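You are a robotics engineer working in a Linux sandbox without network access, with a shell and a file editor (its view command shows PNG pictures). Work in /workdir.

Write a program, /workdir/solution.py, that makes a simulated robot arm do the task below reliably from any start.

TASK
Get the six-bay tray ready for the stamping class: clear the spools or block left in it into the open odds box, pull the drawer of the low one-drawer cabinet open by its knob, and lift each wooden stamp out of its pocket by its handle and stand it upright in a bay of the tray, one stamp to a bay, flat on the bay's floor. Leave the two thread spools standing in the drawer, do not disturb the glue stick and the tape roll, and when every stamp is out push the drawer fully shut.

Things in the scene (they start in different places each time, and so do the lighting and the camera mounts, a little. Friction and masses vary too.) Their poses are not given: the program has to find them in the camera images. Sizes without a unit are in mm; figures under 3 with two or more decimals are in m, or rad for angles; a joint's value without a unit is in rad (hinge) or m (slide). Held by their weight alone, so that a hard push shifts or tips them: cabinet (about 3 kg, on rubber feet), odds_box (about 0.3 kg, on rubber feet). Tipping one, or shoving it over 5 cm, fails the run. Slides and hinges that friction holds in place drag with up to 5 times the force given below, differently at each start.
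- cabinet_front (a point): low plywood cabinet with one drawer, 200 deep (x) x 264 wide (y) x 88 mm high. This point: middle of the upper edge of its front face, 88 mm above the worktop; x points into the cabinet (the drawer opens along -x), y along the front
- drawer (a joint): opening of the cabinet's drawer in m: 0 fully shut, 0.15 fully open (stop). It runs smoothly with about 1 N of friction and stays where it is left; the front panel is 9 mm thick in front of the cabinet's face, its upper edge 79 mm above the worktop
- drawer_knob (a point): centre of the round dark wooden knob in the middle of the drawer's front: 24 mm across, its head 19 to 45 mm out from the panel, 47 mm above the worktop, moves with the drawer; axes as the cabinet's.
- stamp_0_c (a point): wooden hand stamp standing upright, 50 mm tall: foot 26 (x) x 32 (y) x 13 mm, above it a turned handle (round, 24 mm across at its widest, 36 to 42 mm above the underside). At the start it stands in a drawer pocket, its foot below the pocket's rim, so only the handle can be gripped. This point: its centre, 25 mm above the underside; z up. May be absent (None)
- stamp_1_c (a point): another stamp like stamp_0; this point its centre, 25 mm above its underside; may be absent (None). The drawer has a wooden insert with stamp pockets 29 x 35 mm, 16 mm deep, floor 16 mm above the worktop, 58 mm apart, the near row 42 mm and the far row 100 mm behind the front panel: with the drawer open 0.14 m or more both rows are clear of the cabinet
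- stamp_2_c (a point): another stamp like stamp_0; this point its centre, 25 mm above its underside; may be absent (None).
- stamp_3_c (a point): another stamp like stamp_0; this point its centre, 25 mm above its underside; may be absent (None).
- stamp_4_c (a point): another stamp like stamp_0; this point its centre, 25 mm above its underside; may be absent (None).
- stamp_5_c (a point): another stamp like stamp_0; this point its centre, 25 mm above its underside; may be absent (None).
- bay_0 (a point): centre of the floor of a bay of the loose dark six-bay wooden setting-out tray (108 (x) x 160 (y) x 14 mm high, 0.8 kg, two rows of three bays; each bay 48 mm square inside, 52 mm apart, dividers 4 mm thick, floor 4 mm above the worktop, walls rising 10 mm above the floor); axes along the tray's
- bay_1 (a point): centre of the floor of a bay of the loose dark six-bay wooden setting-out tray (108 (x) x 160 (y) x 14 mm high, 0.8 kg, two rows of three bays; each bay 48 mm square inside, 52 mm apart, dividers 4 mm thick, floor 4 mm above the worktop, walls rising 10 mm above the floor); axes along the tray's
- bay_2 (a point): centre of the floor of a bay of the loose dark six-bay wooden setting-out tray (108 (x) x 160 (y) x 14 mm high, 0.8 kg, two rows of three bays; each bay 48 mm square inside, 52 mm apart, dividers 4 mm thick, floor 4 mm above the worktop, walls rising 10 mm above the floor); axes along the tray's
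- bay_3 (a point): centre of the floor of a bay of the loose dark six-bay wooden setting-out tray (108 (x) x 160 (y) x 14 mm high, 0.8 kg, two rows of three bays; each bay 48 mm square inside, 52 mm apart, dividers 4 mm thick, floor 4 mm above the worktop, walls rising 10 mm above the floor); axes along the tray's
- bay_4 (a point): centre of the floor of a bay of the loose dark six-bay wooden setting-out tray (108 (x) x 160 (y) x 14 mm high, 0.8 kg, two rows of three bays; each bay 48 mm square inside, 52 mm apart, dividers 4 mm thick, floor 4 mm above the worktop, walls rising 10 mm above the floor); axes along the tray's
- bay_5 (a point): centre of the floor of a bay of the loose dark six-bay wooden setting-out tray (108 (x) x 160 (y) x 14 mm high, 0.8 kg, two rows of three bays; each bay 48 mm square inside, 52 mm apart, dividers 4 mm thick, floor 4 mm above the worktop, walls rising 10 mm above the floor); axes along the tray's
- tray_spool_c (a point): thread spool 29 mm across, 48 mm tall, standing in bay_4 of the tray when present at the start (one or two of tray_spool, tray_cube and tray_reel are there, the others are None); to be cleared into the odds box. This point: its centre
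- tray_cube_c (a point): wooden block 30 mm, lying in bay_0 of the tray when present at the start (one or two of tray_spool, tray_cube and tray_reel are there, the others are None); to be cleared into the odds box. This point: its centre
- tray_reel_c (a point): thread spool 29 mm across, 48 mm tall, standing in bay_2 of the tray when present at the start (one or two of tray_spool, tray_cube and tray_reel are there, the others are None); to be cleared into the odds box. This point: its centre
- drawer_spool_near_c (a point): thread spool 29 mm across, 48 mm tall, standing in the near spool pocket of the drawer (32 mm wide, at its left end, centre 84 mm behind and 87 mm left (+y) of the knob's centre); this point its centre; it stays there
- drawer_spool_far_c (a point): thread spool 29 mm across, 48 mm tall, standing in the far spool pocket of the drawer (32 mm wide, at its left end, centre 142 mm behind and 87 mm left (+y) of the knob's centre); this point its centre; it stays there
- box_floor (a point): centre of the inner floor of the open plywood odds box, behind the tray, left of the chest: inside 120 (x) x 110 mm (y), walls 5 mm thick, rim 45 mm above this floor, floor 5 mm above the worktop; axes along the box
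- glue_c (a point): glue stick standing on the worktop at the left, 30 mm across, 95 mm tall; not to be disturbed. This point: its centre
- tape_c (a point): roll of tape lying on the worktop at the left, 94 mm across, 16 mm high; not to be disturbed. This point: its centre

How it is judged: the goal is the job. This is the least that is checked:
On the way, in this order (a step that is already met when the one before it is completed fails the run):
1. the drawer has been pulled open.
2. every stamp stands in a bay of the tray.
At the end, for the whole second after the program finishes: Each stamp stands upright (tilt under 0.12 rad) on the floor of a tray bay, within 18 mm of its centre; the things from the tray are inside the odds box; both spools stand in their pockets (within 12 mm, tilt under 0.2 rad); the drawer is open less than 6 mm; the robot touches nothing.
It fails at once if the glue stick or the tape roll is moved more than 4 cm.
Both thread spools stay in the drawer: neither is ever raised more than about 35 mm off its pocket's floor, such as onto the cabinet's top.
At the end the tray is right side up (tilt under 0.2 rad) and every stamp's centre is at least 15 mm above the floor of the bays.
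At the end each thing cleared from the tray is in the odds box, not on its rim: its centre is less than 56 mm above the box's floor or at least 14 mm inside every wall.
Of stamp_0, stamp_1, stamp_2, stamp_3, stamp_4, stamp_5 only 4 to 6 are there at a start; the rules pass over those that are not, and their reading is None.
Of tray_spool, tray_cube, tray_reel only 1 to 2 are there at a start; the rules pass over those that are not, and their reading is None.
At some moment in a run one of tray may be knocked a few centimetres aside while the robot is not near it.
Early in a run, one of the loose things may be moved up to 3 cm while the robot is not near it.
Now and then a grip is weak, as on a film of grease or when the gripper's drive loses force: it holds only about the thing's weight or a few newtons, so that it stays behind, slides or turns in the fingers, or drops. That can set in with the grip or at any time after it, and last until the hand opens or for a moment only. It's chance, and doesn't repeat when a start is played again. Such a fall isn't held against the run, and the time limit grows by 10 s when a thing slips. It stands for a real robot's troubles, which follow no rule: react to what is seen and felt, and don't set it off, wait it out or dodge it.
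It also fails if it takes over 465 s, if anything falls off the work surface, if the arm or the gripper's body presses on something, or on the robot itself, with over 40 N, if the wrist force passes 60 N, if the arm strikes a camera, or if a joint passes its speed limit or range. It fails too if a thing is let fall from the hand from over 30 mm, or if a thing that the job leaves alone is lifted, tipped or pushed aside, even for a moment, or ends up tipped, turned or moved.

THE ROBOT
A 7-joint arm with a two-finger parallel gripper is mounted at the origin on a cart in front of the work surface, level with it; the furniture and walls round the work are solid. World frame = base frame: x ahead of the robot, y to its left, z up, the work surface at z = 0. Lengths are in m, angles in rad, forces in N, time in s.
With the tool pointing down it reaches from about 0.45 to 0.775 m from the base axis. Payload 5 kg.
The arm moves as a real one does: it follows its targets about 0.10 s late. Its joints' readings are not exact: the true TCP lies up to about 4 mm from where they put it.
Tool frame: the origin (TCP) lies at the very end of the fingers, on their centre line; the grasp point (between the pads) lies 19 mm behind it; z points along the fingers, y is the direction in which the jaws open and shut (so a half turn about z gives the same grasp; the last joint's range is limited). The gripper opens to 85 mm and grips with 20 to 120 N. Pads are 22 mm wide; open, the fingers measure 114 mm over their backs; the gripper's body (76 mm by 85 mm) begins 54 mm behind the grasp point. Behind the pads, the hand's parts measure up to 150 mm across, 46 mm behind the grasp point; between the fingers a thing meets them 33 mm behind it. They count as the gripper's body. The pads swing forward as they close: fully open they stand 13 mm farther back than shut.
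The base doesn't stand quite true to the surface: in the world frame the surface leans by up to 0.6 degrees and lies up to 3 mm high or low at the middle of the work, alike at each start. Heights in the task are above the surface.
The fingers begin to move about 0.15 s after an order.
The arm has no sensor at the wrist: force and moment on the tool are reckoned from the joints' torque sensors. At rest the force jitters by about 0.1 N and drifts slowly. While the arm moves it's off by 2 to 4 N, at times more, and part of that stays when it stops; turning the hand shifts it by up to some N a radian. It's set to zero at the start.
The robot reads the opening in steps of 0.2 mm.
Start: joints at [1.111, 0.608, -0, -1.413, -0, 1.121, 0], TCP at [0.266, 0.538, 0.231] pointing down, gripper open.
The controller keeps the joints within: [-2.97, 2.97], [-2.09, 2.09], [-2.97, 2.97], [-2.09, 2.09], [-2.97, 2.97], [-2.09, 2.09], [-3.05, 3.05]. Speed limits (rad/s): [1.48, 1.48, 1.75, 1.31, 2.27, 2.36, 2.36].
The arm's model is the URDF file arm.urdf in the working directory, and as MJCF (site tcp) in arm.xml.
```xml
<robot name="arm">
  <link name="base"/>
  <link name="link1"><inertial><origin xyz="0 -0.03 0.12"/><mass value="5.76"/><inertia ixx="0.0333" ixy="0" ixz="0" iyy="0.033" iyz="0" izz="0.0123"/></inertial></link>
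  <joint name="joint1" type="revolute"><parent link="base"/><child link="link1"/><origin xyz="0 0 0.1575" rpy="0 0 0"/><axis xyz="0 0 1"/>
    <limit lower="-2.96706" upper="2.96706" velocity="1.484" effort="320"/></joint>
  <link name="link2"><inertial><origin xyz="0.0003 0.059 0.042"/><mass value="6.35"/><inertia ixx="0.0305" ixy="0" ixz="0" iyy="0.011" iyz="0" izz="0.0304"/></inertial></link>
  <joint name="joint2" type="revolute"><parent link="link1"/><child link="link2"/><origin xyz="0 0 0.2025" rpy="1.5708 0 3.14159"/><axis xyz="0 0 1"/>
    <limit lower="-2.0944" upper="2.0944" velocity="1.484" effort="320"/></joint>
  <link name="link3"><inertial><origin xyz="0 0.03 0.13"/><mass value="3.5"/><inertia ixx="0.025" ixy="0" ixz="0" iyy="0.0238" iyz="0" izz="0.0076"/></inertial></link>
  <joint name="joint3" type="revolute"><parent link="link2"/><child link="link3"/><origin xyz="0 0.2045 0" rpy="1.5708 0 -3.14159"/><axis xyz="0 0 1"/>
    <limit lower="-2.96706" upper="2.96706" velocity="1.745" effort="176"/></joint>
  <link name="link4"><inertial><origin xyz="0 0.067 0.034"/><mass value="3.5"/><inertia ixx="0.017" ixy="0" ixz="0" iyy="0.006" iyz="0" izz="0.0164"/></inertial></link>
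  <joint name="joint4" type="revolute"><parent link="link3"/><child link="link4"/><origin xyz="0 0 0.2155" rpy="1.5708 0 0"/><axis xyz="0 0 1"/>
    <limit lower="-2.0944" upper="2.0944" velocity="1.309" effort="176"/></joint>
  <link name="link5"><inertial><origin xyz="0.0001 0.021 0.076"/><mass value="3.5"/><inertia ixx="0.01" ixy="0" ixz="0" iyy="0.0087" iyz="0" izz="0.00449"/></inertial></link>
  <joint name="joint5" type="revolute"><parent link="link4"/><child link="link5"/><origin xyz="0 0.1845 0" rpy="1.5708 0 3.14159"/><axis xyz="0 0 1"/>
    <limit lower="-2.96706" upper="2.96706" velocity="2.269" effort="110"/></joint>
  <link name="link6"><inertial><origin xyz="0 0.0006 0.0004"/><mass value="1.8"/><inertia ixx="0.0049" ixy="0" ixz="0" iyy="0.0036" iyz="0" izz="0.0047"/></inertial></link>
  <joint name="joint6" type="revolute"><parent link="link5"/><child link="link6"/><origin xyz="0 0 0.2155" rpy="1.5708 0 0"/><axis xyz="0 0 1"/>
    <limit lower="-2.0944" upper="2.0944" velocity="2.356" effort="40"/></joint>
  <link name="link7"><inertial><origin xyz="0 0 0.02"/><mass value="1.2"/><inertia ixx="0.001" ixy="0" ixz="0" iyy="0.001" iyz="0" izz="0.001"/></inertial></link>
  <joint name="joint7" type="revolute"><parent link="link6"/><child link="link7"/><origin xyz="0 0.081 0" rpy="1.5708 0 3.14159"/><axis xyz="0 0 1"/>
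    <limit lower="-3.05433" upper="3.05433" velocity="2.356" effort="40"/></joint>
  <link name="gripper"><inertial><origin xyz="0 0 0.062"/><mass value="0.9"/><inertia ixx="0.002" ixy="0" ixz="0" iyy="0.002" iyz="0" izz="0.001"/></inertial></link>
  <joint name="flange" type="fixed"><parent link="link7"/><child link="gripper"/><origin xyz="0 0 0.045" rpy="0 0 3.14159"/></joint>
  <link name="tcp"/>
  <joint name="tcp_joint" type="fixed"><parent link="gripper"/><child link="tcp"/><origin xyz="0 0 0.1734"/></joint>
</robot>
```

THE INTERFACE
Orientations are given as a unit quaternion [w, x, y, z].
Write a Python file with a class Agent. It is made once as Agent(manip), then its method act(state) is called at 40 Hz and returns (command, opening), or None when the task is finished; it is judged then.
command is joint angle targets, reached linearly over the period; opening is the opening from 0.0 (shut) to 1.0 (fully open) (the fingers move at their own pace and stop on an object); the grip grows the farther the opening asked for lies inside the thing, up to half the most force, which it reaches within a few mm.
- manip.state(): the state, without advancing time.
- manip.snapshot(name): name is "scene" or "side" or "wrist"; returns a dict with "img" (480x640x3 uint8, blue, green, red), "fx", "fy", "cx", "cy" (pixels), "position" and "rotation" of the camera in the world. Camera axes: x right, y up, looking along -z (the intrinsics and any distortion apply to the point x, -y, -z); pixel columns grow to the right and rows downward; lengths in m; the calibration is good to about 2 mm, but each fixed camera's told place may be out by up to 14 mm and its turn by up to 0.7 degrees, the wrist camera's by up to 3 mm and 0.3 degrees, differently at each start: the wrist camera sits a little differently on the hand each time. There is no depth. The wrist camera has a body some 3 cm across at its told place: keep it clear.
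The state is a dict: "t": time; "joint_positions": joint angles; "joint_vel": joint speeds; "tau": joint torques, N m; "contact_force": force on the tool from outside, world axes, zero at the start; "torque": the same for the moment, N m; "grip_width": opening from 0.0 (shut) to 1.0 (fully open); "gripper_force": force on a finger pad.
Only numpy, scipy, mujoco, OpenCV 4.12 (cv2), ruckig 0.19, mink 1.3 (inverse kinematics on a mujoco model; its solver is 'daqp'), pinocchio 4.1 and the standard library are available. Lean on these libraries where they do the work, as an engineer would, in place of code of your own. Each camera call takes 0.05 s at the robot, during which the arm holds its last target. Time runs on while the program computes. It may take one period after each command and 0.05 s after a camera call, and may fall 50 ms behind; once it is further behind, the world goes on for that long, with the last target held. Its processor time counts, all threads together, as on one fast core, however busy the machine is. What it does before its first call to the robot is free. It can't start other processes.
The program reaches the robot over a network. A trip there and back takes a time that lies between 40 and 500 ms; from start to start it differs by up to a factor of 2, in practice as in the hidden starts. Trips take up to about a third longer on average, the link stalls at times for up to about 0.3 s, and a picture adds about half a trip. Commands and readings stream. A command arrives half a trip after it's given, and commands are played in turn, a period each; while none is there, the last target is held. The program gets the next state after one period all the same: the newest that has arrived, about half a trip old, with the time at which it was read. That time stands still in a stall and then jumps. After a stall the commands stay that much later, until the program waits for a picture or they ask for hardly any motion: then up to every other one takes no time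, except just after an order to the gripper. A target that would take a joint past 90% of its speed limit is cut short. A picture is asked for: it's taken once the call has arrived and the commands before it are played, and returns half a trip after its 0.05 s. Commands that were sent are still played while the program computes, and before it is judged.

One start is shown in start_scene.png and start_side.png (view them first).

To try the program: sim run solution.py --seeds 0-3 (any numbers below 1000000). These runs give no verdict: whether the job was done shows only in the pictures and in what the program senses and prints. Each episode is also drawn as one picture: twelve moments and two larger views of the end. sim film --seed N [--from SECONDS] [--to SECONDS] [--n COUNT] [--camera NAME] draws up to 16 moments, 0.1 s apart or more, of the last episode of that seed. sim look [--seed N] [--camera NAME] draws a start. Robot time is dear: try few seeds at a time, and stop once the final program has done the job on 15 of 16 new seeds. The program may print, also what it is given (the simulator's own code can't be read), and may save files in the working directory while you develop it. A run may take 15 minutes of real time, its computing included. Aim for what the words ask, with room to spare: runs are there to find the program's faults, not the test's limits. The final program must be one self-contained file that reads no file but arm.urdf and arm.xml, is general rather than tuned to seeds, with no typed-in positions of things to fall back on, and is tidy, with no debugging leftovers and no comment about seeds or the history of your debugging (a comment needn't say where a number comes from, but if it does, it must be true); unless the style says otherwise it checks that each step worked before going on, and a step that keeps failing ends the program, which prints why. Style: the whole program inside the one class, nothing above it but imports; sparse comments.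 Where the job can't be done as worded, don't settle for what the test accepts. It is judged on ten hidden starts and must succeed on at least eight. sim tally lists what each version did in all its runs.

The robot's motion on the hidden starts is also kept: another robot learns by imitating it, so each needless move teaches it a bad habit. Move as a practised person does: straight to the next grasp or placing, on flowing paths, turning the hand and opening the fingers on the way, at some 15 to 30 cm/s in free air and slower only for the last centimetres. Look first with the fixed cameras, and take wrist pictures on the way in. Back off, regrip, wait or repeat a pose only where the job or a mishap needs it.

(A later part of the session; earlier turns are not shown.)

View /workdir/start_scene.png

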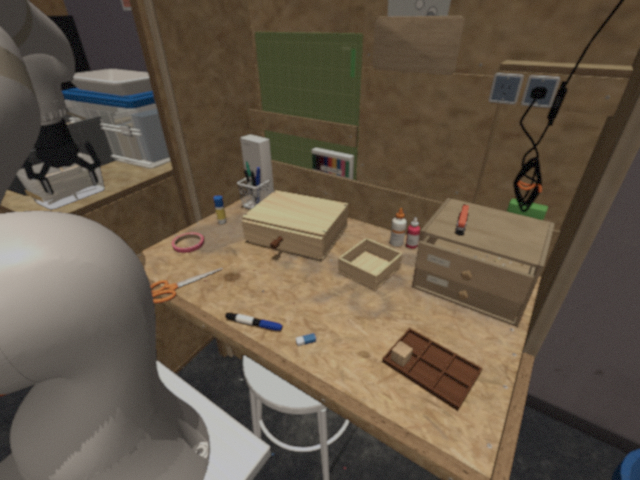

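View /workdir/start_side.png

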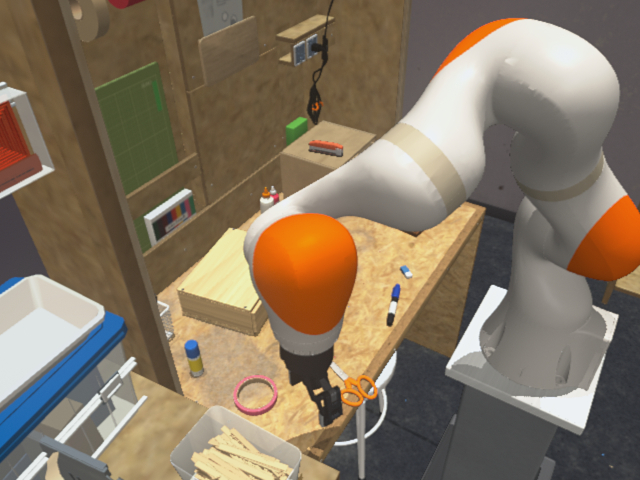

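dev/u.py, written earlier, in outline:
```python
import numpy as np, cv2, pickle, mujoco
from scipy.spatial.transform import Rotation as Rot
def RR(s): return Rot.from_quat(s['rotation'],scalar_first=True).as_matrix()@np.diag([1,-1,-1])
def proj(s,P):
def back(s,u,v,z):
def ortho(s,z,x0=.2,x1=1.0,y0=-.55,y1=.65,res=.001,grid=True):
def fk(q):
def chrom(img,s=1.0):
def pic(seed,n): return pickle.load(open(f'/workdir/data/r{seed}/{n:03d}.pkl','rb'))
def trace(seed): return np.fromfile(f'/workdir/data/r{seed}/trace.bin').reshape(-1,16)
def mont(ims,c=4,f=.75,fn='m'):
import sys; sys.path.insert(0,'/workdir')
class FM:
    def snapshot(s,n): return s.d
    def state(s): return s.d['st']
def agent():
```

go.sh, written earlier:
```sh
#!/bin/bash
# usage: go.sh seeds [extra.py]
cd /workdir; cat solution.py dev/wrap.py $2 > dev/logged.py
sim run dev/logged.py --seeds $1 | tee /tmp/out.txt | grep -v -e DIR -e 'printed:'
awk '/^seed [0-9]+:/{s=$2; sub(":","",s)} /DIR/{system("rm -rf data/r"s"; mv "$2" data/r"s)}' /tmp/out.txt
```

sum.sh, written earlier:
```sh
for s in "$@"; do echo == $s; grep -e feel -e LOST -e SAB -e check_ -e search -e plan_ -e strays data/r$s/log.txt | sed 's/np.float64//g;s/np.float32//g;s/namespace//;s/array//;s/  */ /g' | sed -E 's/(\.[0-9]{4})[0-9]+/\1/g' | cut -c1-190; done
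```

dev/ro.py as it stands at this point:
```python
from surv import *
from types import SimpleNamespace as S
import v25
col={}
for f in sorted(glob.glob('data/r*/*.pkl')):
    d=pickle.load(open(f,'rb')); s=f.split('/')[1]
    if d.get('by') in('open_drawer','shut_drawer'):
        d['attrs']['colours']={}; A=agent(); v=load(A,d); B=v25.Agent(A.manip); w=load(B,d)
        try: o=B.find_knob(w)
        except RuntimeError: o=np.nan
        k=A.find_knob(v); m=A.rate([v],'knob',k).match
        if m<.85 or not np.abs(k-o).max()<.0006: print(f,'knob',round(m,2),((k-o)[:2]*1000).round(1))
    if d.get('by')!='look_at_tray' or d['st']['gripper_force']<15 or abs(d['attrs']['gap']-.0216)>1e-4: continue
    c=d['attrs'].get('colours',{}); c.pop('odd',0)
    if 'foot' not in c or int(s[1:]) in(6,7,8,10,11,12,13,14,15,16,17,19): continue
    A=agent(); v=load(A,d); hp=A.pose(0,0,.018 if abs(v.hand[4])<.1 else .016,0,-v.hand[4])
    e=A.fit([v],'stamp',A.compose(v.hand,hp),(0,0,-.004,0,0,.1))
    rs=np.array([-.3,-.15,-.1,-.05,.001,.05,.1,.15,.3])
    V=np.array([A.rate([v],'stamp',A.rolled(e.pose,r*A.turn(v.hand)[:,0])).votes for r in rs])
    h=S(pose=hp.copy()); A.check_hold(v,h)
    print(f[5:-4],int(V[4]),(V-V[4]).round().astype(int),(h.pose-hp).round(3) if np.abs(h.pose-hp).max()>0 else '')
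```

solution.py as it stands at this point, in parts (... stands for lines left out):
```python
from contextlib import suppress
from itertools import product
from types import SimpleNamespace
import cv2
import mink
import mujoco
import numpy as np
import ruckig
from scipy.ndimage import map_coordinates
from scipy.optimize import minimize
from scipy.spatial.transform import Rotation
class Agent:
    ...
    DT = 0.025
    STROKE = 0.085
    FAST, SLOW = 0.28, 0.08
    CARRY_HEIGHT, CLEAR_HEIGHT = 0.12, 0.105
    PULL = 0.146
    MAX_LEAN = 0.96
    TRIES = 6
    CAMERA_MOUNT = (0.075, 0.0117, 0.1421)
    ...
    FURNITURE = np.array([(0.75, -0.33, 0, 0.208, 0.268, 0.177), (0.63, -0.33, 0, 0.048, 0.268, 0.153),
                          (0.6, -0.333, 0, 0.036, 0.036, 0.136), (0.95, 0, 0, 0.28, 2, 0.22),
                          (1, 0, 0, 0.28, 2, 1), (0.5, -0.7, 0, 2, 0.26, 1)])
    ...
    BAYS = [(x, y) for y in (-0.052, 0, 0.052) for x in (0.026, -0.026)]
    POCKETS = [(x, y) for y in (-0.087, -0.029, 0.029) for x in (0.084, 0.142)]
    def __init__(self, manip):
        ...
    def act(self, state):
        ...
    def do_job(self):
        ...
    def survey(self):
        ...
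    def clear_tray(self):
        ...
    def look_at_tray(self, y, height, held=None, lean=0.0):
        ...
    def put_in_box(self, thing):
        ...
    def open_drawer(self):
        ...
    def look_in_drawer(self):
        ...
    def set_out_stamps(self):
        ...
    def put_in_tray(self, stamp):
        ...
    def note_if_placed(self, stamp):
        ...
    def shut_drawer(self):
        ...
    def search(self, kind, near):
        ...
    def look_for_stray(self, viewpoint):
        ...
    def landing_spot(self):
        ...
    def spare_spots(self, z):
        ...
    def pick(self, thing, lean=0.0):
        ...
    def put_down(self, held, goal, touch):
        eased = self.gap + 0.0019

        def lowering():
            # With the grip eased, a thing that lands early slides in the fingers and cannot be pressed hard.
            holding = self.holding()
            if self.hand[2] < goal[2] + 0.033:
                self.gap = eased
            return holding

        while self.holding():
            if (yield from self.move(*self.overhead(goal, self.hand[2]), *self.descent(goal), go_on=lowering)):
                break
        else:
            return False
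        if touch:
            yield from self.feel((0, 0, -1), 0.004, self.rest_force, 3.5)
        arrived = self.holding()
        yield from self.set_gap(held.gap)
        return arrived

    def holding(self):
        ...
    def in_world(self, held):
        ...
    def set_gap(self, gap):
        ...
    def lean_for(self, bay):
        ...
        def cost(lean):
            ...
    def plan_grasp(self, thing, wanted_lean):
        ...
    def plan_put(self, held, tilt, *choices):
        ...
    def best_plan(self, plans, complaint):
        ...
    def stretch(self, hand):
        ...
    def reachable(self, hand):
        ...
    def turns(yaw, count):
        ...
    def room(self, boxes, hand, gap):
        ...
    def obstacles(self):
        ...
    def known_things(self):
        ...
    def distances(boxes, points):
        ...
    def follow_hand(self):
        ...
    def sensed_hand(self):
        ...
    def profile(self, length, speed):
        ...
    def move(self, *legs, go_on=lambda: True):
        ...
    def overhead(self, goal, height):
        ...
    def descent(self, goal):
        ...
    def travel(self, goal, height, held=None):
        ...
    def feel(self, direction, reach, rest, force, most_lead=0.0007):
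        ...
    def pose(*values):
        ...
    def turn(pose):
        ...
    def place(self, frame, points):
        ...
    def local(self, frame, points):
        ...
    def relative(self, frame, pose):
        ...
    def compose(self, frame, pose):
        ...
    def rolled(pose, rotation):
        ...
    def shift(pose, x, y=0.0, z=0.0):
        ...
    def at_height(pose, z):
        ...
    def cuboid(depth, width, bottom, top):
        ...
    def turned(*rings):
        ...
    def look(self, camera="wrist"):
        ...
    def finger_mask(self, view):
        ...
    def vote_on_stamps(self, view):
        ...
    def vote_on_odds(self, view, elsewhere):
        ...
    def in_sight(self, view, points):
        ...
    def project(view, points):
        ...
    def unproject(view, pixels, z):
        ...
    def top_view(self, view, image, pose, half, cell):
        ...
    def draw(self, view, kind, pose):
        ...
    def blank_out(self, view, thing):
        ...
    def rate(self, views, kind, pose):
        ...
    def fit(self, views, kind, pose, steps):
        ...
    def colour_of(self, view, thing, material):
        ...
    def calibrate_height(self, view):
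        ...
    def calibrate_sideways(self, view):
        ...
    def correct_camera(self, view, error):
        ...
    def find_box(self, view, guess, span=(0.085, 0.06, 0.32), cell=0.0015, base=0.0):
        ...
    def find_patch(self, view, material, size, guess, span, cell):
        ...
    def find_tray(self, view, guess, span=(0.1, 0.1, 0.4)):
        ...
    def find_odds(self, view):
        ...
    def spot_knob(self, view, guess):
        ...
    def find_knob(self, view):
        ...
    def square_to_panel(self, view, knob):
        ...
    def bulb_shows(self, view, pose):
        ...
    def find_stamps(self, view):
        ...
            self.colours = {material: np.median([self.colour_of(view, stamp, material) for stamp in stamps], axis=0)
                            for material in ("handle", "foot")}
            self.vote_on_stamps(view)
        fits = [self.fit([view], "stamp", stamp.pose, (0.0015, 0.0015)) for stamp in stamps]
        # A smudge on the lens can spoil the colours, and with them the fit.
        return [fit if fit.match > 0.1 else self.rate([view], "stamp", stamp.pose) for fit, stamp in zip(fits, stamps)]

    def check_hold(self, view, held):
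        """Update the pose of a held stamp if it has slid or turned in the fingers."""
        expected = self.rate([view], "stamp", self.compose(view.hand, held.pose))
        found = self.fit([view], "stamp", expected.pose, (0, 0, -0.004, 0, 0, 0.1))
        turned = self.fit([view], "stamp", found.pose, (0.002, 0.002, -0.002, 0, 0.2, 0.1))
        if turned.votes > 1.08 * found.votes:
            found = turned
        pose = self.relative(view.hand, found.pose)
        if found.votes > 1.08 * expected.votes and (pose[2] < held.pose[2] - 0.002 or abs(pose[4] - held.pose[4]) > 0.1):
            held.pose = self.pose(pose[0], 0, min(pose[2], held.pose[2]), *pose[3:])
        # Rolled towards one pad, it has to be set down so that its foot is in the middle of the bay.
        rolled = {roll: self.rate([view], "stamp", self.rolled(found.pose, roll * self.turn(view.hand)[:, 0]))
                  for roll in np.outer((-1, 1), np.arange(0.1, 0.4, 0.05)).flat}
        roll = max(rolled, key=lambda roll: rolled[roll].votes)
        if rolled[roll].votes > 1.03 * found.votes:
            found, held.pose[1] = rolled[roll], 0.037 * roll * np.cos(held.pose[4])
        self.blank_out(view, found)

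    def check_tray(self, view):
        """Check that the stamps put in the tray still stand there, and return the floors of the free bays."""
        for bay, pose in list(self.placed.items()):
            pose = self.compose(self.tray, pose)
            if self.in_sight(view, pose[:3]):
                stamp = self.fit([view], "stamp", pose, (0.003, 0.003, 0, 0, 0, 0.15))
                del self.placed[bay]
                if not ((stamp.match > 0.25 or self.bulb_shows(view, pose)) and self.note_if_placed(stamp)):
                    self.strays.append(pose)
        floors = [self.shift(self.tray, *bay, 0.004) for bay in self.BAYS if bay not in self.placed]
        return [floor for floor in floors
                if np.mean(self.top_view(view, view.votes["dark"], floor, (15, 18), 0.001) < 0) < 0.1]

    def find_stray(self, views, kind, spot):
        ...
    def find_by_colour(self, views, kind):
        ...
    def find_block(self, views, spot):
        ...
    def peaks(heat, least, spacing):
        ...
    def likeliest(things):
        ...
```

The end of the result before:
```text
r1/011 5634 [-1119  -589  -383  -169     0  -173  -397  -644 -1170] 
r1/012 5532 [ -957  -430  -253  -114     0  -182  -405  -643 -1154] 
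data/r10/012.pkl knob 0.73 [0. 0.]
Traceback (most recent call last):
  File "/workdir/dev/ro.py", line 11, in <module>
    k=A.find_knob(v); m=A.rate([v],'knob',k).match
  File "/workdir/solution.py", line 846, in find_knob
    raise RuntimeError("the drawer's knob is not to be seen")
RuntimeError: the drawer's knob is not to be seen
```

```bash
cd /workdir/dev; sed -i "s/^    if d.get('by') in('open_drawer','shut_drawer'):/    if s in('r10','r11'): continue\n&/" ro.py; python ro.py
```

```text
r1/011 5634 [-1119  -589  -383  -169     0  -173  -397  -644 -1170] 
r1/012 5532 [ -957  -430  -253  -114     0  -182  -405  -643 -1154] 
r100/007 5112 [ -964  -507  -332  -161     0  -116  -344  -557 -1010] 
r100/008 5281 [-1059  -578  -360  -174     0  -114  -300  -525  -966] 
r100/009 3809 [-33  10  13   5   0 -15 -32 -46 -78] 
r100/010 4356 [-183  -26   -8   -1    0  -23  -71 -122 -243] 
r100/011 4957 [-880 -482 -304 -146    0  -67 -266 -479 -875] 
r100/012 5054 [-898 -504 -329 -159    0  -21 -198 -418 -855] 
r100/013 4998 [-909 -507 -322 -166    0  -12 -190 -390 -838] 
r110/007 5795 [-1249  -680  -460  -207     0  -161  -424  -683 -1233] 
r110/008 5731 [-1205  -670  -451  -199     0  -165  -423  -673 -1217] 
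r110/009 5879 [-1300  -691  -460  -223     0  -108  -366  -623 -1124] 
r110/010 5764 [-1212  -670  -441  -217     0  -128  -373  -619 -1166] 
r110/011 5758 [-1199  -679  -462  -228     0  -102  -347  -605 -1154] 
r111/007 5499 [ -938  -540  -366  -172     0  -128  -388  -631 -1152] 
r111/008 5553 [ -988  -563  -380  -177     0  -140  -371  -611 -1121] 
r111/009 3861 [-250  -70  -34   -5    0  -24  -38  -66 -118] [-0.002  0.     0.     0.    -0.112 -0.481]
r111/010 4653 [-203  -78  -56  -31    0    3  -36 -108 -264] 
r111/011 5345 [-930 -529 -363 -175    0  -51 -253 -455 -892] 
r111/012 5529 [-1069  -564  -389  -174     0  -133  -356  -581  -995] 
r111/013 5370 [-1055  -596  -403  -211     0   -33  -242  -472  -864] 
data/r17/014.pkl knob 0.98 [0.7 0.2]
r2/013 4965 [ -964  -481  -306  -148     0  -155  -369  -586 -1026] 
r2/014 5287 [-1089  -577  -395  -185     0  -155  -370  -612 -1115] 
r2/015 4881 [-787 -375 -234 -114    0 -141 -305 -476 -830] 
r2/022 4725 [-882 -471 -299 -135    0  -79 -244 -426 -824] 
r2/024 4699 [-784 -425 -257 -109    0  -91 -238 -390 -744] 
r2/033 4961 [-846 -429 -279 -129    0  -89 -276 -463 -858] 
r20/007 5738 [-1022  -571  -388  -177     0   -88  -331  -569 -1095] 
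r20/008 5707 [-1025  -587  -388  -196     0   -58  -301  -551 -1065] 
r20/010 5560 [-1106  -612  -405  -210     0   -52  -281  -533 -1031] 
r20/011 5542 [-1126  -633  -418  -213     0   -85  -295  -545 -1048] 
r20/012 5778 [-1141  -606  -398  -205     0   -49  -269  -507 -1053] 
r205/005 5966 [-1118  -598  -392  -171     0  -112  -346  -588 -1155] 
r205/006 6019 [-1119  -597  -390  -187     0  -121  -332  -588 -1150] 
r205/007 5715 [-1082  -624  -419  -214     0  -111  -337  -575 -1108] 
r205/008 5725 [-1083  -616  -415  -185     0  -136  -359  -591 -1150] 
r205/009 5646 [-1082  -618  -398  -190     0   -83  -308  -535 -1065] 
r21/007 5730 [-1264  -683  -446  -203     0  -103  -310  -562 -1086] 
r21/008 5670 [-1282  -697  -468  -215     0   -77  -299  -541 -1069] 
r21/009 5727 [-1116  -625  -426  -214     0  -104  -330  -591 -1114] 
r21/010 5544 [-1012  -592  -424  -212     0   -54  -280  -520 -1024] 
r21/011 5855 [-1200  -655  -444  -221     0   -41  -241  -487 -1013] 
r21/012 5642 [ -981  -415  -207    -3     0  -187  -422  -646 -1135] 
r22/005 5613 [-1222  -659  -438  -201     0  -146  -381  -608 -1124] 
r22/006 5553 [-1211  -664  -451  -208     0  -127  -357  -607 -1124] 
r22/007 5544 [-1161  -635  -424  -207     0  -164  -404  -659 -1174] 
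r22/008 5431 [-1123  -621  -408  -206     0  -121  -348  -592 -1101] 
r22/009 5600 [-1165  -645  -419  -196     0   -98  -344  -591 -1136] 
r22/010 5612 [-1178  -676  -444  -208     0   -49  -259  -505 -1034] 
r23/005 5933 [-1344  -690  -433  -201     0  -167  -412  -680 -1249] 
r23/007 5939 [-1332  -734  -485  -246     0   -92  -343  -606 -1176] 
r23/008 5667 [-1073  -660  -429  -197     0  -132  -384  -632 -1158] 
r23/009 5676 [-1196  -657  -443  -203     0   -94  -349  -594 -1076] 
r23/010 5583 [-1117  -591  -380  -165     0  -128  -347  -572 -1047] 
r3/009 5773 [-1136  -599  -385  -174     0  -161  -426  -677 -1214] 
r3/010 5724 [-1128  -605  -399  -183     0  -144  -399  -646 -1174] 
r3/011 5762 [-1231  -660  -448  -218     0  -146  -396  -652 -1199] 
r3/012 5760 [-1231  -662  -435  -199     0  -148  -398  -650 -1196] 
r3/013 5663 [-1161  -635  -417  -202     0  -148  -384  -618 -1136] 
r3/014 5666 [-1155  -644  -423  -219     0  -152  -371  -615 -1094] 
r3/015 5569 [-1118  -606  -400  -192     0  -114  -322  -552 -1024] 
r301/005 1691 [-596 -238 -130  -41    0 -138 -319 -506 -815] 
r301/006 1747 [-610 -281 -167  -72    0 -128 -313 -509 -824] 
r301/007 1970 [-631 -313 -194  -97    0 -108 -282 -447 -787] 
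r301/008 1877 [-524 -257 -164  -64    0 -109 -258 -410 -723] 
r301/009 2007 [-483 -238 -151  -59    0 -106 -257 -404 -578] 
r301/010 1905 [-378 -198  -92  -36    0  -96 -229 -373 -521] 
r307/007 5090 [-1127  -609  -394  -212     0   -28  -260  -471  -955] 
r307/008 4988 [-1062  -581  -401  -206     0     7  -211  -398  -861] 
r307/010 4849 [-987 -576 -404 -203    0   60 -133 -313 -738] 
r307/011 4937 [-1010  -589  -404  -193     0    43  -171  -361  -813] 
r307/012 5330 [-1132  -628  -428  -205     0    71   -29  -173  -635] 
data/r405/005.pkl knob 0.77 [nan nan]
```

```bash
cd /workdir && for t in 49.9 51.0; do cp $(sim film --seed 406 --from $t --to $t --n 1 --camera wrist | awk '{print $2}') pics/f406_$t.png; done; python - <<'E'
s=open('solution.py').read()
def rep(a,b):
    global s
    assert s.count(a)==1,a
    s=s.replace(a,b)
rep("(0.002, 0.002, -0.002, 0, 0.2, 0.1)","(0.002, 0, -0.002, 0, 0.2, 0.1)")
a=s.index("    def check_hold"); b=s.index("    def check_tray")
print(s[a:b])
E
cat > /tmp/div.py <<'E'
_pp=Agent.plan_put
def _pp2(s,held,*a):
    g=_pp(s,held,*a)
    if held.kind=='stamp':
        s._k=getattr(s,'_k',0)+1
        if s._k==1: s._p('SABOTAGE floor 6mm early'); g=s.shift(g,0,0,-.006)
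        if s._k==3: s._p('SABOTAGE divider'); g=s.shift(g,0,-.011)
    return g
Agent.plan_put=_pp2
E
dev/go.sh 406 /tmp/div.py; bash dev/sum.sh 406; cat > dev/pf.py <<'E'
import sys; sys.path.insert(0,'dev')
from u import *
for s in sys.argv[1:]:
    T=trace(s); F=np.linalg.norm(T[:,11:14],axis=1); last=-9
    for r,f in zip(T,F):
        if f>10 and r[0]>last+1: 
            w=(T[:,0]>=r[0])&(T[:,0]<r[0]+1); q=T[w][F[w].argmax()]; last=r[0]; print(s,q[0].round(1),q[8:11].round(3),q[11:14].round(1),q[15].round(1))
E
python dev/pf.py 406
```

```text
    def check_hold(self, view, held):
        """Update the pose of a held stamp if it has slid or turned in the fingers."""
        expected = self.rate([view], "stamp", self.compose(view.hand, held.pose))
        found = self.fit([view], "stamp", expected.pose, (0, 0, -0.004, 0, 0, 0.1))
        turned = self.fit([view], "stamp", found.pose, (0.002, 0, -0.002, 0, 0.2, 0.1))
        if turned.votes > 1.08 * found.votes:
            found = turned
        pose = self.relative(view.hand, found.pose)
        if found.votes > 1.08 * expected.votes and (pose[2] < held.pose[2] - 0.002 or abs(pose[4] - held.pose[4]) > 0.1):
            held.pose = self.pose(pose[0], 0, min(pose[2], held.pose[2]), *pose[3:])
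        # Rolled towards one pad, it has to be set down so that its foot is in the middle of the bay.
        rolled = {roll: self.rate([view], "stamp", self.rolled(found.pose, roll * self.turn(view.hand)[:, 0]))
                  for roll in np.outer((-1, 1), np.arange(0.1, 0.4, 0.05)).flat}
        roll = max(rolled, key=lambda roll: rolled[roll].votes)
        if rolled[roll].votes > 1.03 * found.votes:
            found, held.pose[1] = rolled[roll], 0.037 * roll * np.cos(held.pose[4])
        self.blank_out(view, found)


seed 406: stopped at 18.56 s: the force at the wrist passed 60 N (18.56 s, 0.17 s of it while the program computed)
  peaks (forces smoothed over 0.04 s; joint_speed as a share of its limit): {'wrist_N': 63.41, 'joint_speed': 0.6}
seed 406 drawn, picture: /workdir/pics/film_124_406.png
1 run
== 406
4.77 plan_grasp (hand=([ 0.4601, -0.3444, 0.02 , 0.3035, 0. , 0. ]), width=(0.0290), gap=(0.0470), grip=0.0275, can_stand=False, cost=(1.1481), room=(0.0059))
9.06 plan_put [ 0.6749 -0.0982 0.023 -0.08 0. 0. ]
13.22 plan_grasp (hand=([ 0.4304, -0.2407, 0.019 , 0.2043, 0. , 0. ]), width=(0.0300), gap=(0.048), grip=0.0285, can_stand=False, cost=(1.4847), room=(0.0049))
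17.28 plan_put [ 0.631 -0.0947 0.022 -0.08 0. 0. ]
406 15.2 [ 0.43  -0.241  0.019] [-0.2 -0.4 17.7] 16.3
```

```bash
cd /workdir && python - <<'E'
import sys; sys.path.insert(0,'dev')
from u import *
T=trace(406); print(T[(T[:,0]>9.5)&(T[:,0]<11.2)][::4][:,[0,3,7,10,13,14,15]]); print(T[(T[:,0]>14.9)][::4][:,[0,3,7,10,13,14,15]])
for s in (307,111,12,100):
    T=trace(s); i=np.flatnonzero(np.isclose(T[:,7],.0285))
    if len(i): print(s,T[i[0]+20:i[-1]+50:6,15].round(1))
E
cp $(sim film --seed 406 --from 18.0 --to 18.56 --n 6 --camera wrist | awk '{print $2}') pics/a.png
```

View /workdir/pics/a.png

```text
[[ 9.5167  0.1139  0.0275  0.12   -0.9575  0.0281 27.7062]
 [ 9.6167  0.0995  0.0275  0.12    0.2117  0.0281 27.7048]
 [ 9.725   0.0789  0.0275  0.12   -1.2702  0.0281 27.7048]
 [ 9.8333  0.0588  0.0275  0.1199 -0.6675  0.0281 27.7047]
 [ 9.9333  0.0456  0.0294  0.1171  2.3241  0.0281 27.7056]
 [10.0167  0.0375  0.0294  0.1094  2.689   0.0281 27.7041]
 [10.1083  0.0296  0.0294  0.0945  2.3227  0.0281 27.7045]
 [10.2167  0.0238  0.0294  0.0727 -0.2441  0.0281 27.7051]
 [10.3167  0.023   0.0294  0.055  -0.6792  0.0281 27.7063]
 [10.4333  0.023   0.041   0.0421  0.1697  0.0294  0.    ]
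 [10.5083  0.023   0.041   0.0359  1.5776  0.0294  0.    ]
 [10.6083  0.0253  0.041   0.0283  1.1003  0.0294  0.    ]
 [10.6583  0.0352  0.041   0.0255  0.3946  0.0294  0.    ]
 [10.7583  0.0542  0.041   0.0233  1.3247  0.0294  0.    ]
 [10.8333  0.08    0.041   0.0231  1.4635  0.0294  0.    ]
 [11.0083  0.1062  0.041   0.0234  0.807   0.041   0.    ]
 [11.1083  0.1261  0.041   0.0271 -3.3097  0.041   0.    ]]
[[14.925   0.0202  0.0285  0.0208 -0.2261  0.0479  0.    ]
 [15.025   0.0279  0.0285  0.0192  0.4394  0.0479  0.    ]
 [15.1083  0.0446  0.0285  0.019   1.0017  0.0434  0.    ]
 [15.2333  0.0682  0.0285  0.0191 11.2759  0.0292 29.0511]
 [15.3167  0.0921  0.0285  0.0191  8.016   0.0292 29.7526]
 [15.375   0.1097  0.0285  0.0192  0.0089  0.0292 29.4286]
 [15.5417  0.1184  0.0285  0.0268 -3.2133  0.0292 29.493 ]
 [15.6333  0.12    0.0285  0.0401 -2.6451  0.0292 29.4946]
 [15.7333  0.12    0.0285  0.0616 -2.1009  0.0292 29.4953]
 [15.7833  0.12    0.0285  0.0735 -1.0192  0.0292 29.495 ]
 [15.9333  0.12    0.0285  0.1044  0.3984  0.0292 29.4952]
 [16.0417  0.12    0.0285  0.1161  0.5617  0.0292 29.4943]
 [16.1417  0.12    0.0285  0.1194 -0.6748  0.0292 29.4929]
 [16.2167  0.12    0.0285  0.1199 -0.7056  0.0292 29.4918]
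 [16.3167  0.12    0.0285  0.12   -0.6801  0.0292 29.4896]
 [16.4167  0.12    0.0285  0.12   -0.1889  0.0292 29.4879]
 [16.525   0.12    0.0285  0.12   -0.4422  0.0292 29.4868]
 [16.6083  0.12    0.0285  0.12   -0.7105  0.0292 29.4858]
 [17.3917  0.1195  0.0285  0.12   -1.1211  0.0292 29.483 ]
 [17.45    0.1139  0.0285  0.12   -1.1399  0.0292 29.4824]
 [17.6083  0.0994  0.0285  0.12   -1.1732  0.0292 29.4814]
 [17.6917  0.0788  0.0285  0.12   -1.1188  0.0292 29.4823]
 [17.7917  0.0585  0.0285  0.1198 -0.4956  0.0292 29.482 ]
 [17.9083  0.0449  0.0304  0.1153  2.0962  0.0292 29.483 ]
 [17.9417  0.0365  0.0304  0.1123  2.2045  0.0292 29.4822]
 [18.0333  0.0286  0.0304  0.1     3.5143  0.0292 29.4822]
 [18.2083  0.0228  0.0304  0.0685  0.5124  0.0292 29.483 ]
 [18.2667  0.022   0.0304  0.0591  0.9744  0.0292 29.4827]]
307 [ 0.   0.  29.8 29.6 29.6 29.6 29.6 29.6 29.6 29.6 29.6 29.6 29.6 29.6 29.6 29.6 29.6 29.6 29.6 29.6 29.6 29.6 29.6 29.6 29.6 29.6 29.6 29.6  2.3  2.3  2.3
  0. ]
111 [ 0.  29.8 29.8 29.6 29.6 29.6 29.6 29.6 29.6 29.6 29.6 29.6 29.6 29.6 29.6 29.6 29.6 29.6 29.6  2.2  2.2  2.2  0.   0. ]
100 [ 0.  29.8 29.5 29.5 29.5 29.5 29.5 29.5 29.5 29.5 29.5 29.5 29.5 29.5 29.5 29.5 29.5 29.5  6.8  2.3  2.3  2.3  0. ]
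```

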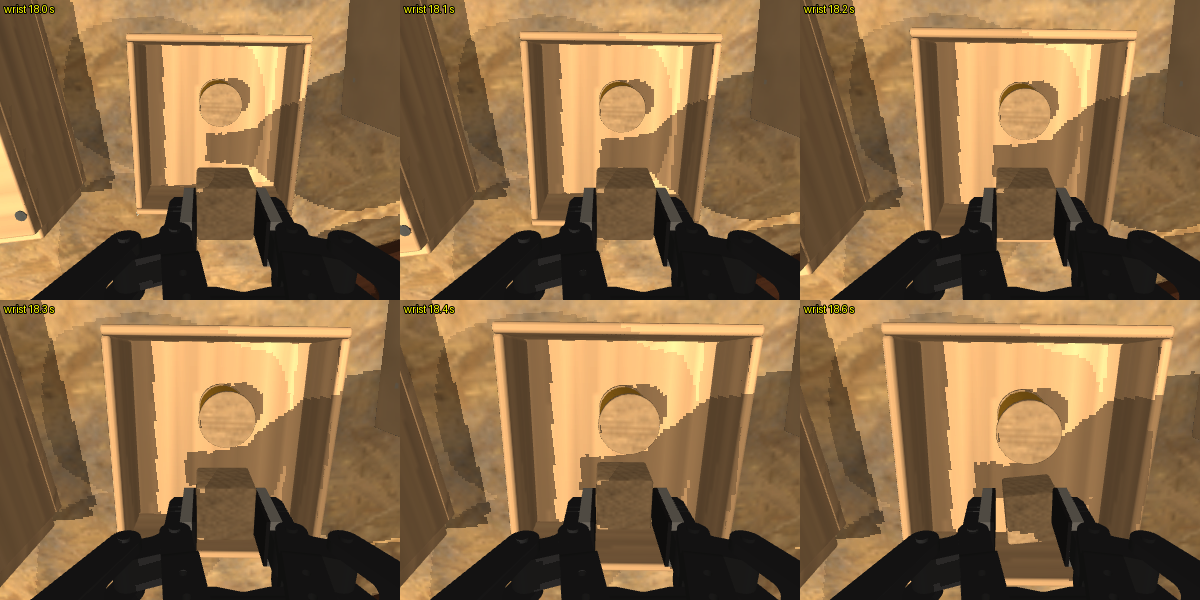

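```bash
cd /workdir && python - <<'E'
s=open('solution.py').read()
def rep(a,b):
    global s
    assert s.count(a)==1,a
    s=s.replace(a,b)
rep("(0.002, 0.002, -0.002, 0, 0.2, 0.1)","(0.002, 0, -0.002, 0, 0.2, 0.1)")
rep("turned.votes > 1.08 * found.votes","turned.votes > found.votes + 450")
rep("found.votes > 1.08 * expected.votes","found.votes > expected.votes + 400")
rep("rolled[roll].votes > 1.03 * found.votes","rolled[roll].votes > found.votes + 160")
rep("eased = self.gap + 0.0019","eased = self.gap + (0.0018 if self.gap < 0.024 else 0.001)")
open('solution.py','w').write(s)
E
dev/go.sh 406 /tmp/div.py; bash dev/sum.sh 406; python dev/pf.py 406; python - <<'E'
import sys; sys.path.insert(0,'dev')
from u import *
T=trace(406)
for g in (.0275,.0295):
    i=np.flatnonzero(np.isclose(T[:,7],g)); print(T[i[-1]-5:i[-1]+45:4,15].round(1))
E
```

```text
seed 406: stopped at 51.72 s: the force at the wrist passed 60 N (51.72 s, 1.28 s of it while the program computed)
  peaks (forces smoothed over 0.04 s; joint_speed as a share of its limit): {'wrist_N': 60.84, 'joint_speed': 0.6}
seed 406 drawn, picture: /workdir/pics/film_125_406.png
1 run
== 406
4.82 plan_grasp (hand=([ 0.4602, -0.3445, 0.02 , 0.3034, 0. , 0. ]), width=(0.0289), gap=(0.047), grip=0.0275, can_stand=False, cost=(1.1481), room=(0.0060))
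9.15 plan_put [ 0.6749 -0.0982 0.023 -0.08 0. 0. ]
13.32 plan_grasp (hand=([ 0.4305, -0.2406, 0.019 , 0.2083, 0. , 0. ]), width=(0.0300), gap=(0.048), grip=0.0285, can_stand=False, cost=(1.4837), room=(0.0049))
17.37 plan_put [ 0.631 -0.0947 0.022 -0.08 0. 0. ]
25.68 plan_grasp (hand=([0.5012, 0.0638, 0.037 , 0.056 , 0. , 0. ]), width=(0.0239), gap=(0.0419), grip=0.0216, can_stand=np.True_, cost=(-1.2599), room=(0.0050))
30.13 check_hold [ 0. 0. 0.018 0. 0. -0. ]
30.13 check_tray (6, 0, [])
30.13 plan_put [ 0.5121 -0.3232 0.025 0.3044 0. 0. ]
30.13 SABOTAGE floor 6mm early
31.97 feel (True, ([ 0.5121, -0.3232, 0.019 ]), array([-1.2636, 1.6638, 13.7315]), 6.2)
33.40 pic 8 wrist look_for_stray
35.02 pic 9 wrist look_for_stray
35.61 search (kind='stamp', pose=([ 0.5136, -0.3241, 0.046 , 0.4177, 0.0162, -0.1139]), votes=(4372.1263), area=np.int64(6516), match=(0.6501))
35.61 plan_grasp (hand=([0.5604, 0.0667, 0.037 , 0.056 , 0. , 0. ]), width=(0.0239), gap=(0.0419), grip=0.0216, can_stand=np.True_, cost=(-1.2459), room=(0.0050))
41.87 check_hold [-0. -0. 0.018 0. 0. -0. ]
41.87 check_tray (5, 0, [[0.8, -3.8]])
41.87 plan_put [ 0.4509 -0.3015 0.025 0.2972 0. 0. ]
43.58 feel (True, ([ 0.4509, -0.3015, 0.0249]), array([-0.8507, -0.3703, 6.5046]), 5.8)
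43.76 plan_grasp (hand=([0.4982, 0.1226, 0.037 , 0.056 , 0. , 0. ]), width=(0.0239), gap=(0.0419), grip=0.0216, can_stand=np.True_, cost=(-1.1997), room=(0.0050))
49.83 check_hold [ 0. 0. 0.018 0. 0. -0. ]
49.83 check_tray (4, 0, [[0.7, -4.1], [-1.2, -1.5]])
49.83 plan_put [ 0.4849 -0.237 0.025 0.2955 0. 0. ]
49.83 SABOTAGE divider
406 15.3 [ 0.43  -0.241  0.019] [-0.6 -0.3 17.1] 24.6
406 22.8 [0.558 0.155 0.032] [ -1.2 -15.    5.7] 11.0
406 23.8 [0.442 0.148 0.032] [  8.1 -11.1   5.8] 29.3
406 32.1 [ 0.512 -0.323  0.019] [-0.7  1.  15.4] 6.3
406 44.1 [ 0.451 -0.302  0.025] [-0.4  0.3 11.9] 6.0
[27.7 27.7 27.7 27.7 27.7 27.7 27.7 10.1  9.3  9.3  9.3  9.3  0. ]
[29.5 29.5 15.2 12.2 12.2 12.2 12.2  0.   0.   0.   0.   0.   0. ]
```

```bash
cd /workdir && python - <<'E'
import subprocess,cv2,numpy as np
ims=[]
for t in (51.2,51.4,51.5,51.6,51.71):
    o=subprocess.run(f'sim film --seed 406 --from {t} --to {t} --n 1 --camera wrist',shell=True,capture_output=True,text=True); im=cv2.imread(o.stdout.split()[-1])[:,:600]; H,W=im.shape[:2]
    c=cv2.resize(im[int(H*.42):int(H*.92),int(W*.38):int(W*.8)],(400,360)); cv2.putText(c,str(t),(5,25),0,.8,(0,255,255)); ims.append(cv2.convertScaleAbs(c,alpha=1.6))
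cv2.imwrite('pics/a.png',np.hstack(ims))
import sys; sys.path.insert(0,'dev')
from u import *
T=trace(406); print(T[T[:,0]>50.8][::2][:,[0,3,7,10,11,12,13,14,15]])
E
```

View /workdir/pics/a.png

```text
[[50.8167  0.047   0.0234  0.1182  0.8444 -2.1942  1.5787  0.0222 26.0799]
 [50.8667  0.0431  0.0234  0.1153  1.9165 -0.9763  1.2417  0.0222 26.0804]
 [50.9167  0.0394  0.0234  0.1105  2.1866 -1.3752 -0.4015  0.0222 26.0801]
 [50.9333  0.0355  0.0234  0.1089  1.6498 -0.6088 -0.1617  0.0222 26.0797]
 [50.9583  0.0316  0.0234  0.1063  0.745  -0.628   2.3406  0.0222 26.0806]
 [51.0083  0.028   0.0234  0.0998  1.1453 -0.3477  1.4527  0.0222 26.081 ]
 [51.0583  0.0258  0.0234  0.0911  1.7607 -0.5436  0.944   0.0222 26.0809]
 [51.1667  0.0251  0.0234  0.0699  1.0203 -0.5236  1.2156  0.0222 26.0801]
 [51.2083  0.025   0.0234  0.0624  1.1524 -1.7388 -1.2851  0.0222 26.0789]
 [51.2417  0.025   0.0234  0.0572  0.6839 -1.1009 -2.2661  0.0222 26.0794]
 [51.2917  0.025   0.0234  0.0508  1.182  -1.4089 -0.7008  0.0222 26.0792]
 [51.3417  0.025   0.0234  0.0459  1.1569 -1.8234  0.134   0.0233  6.1366]
 [51.425   0.025   0.0234  0.0391  1.6603 -1.7824  0.7088  0.0233  5.6654]
 [51.475   0.025   0.0234  0.0352  2.0676 -1.8276  1.0239  0.0233  5.6641]
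 [51.5     0.025   0.0234  0.0333  0.8227  0.6634  8.7948  0.0233  5.3166]]
```

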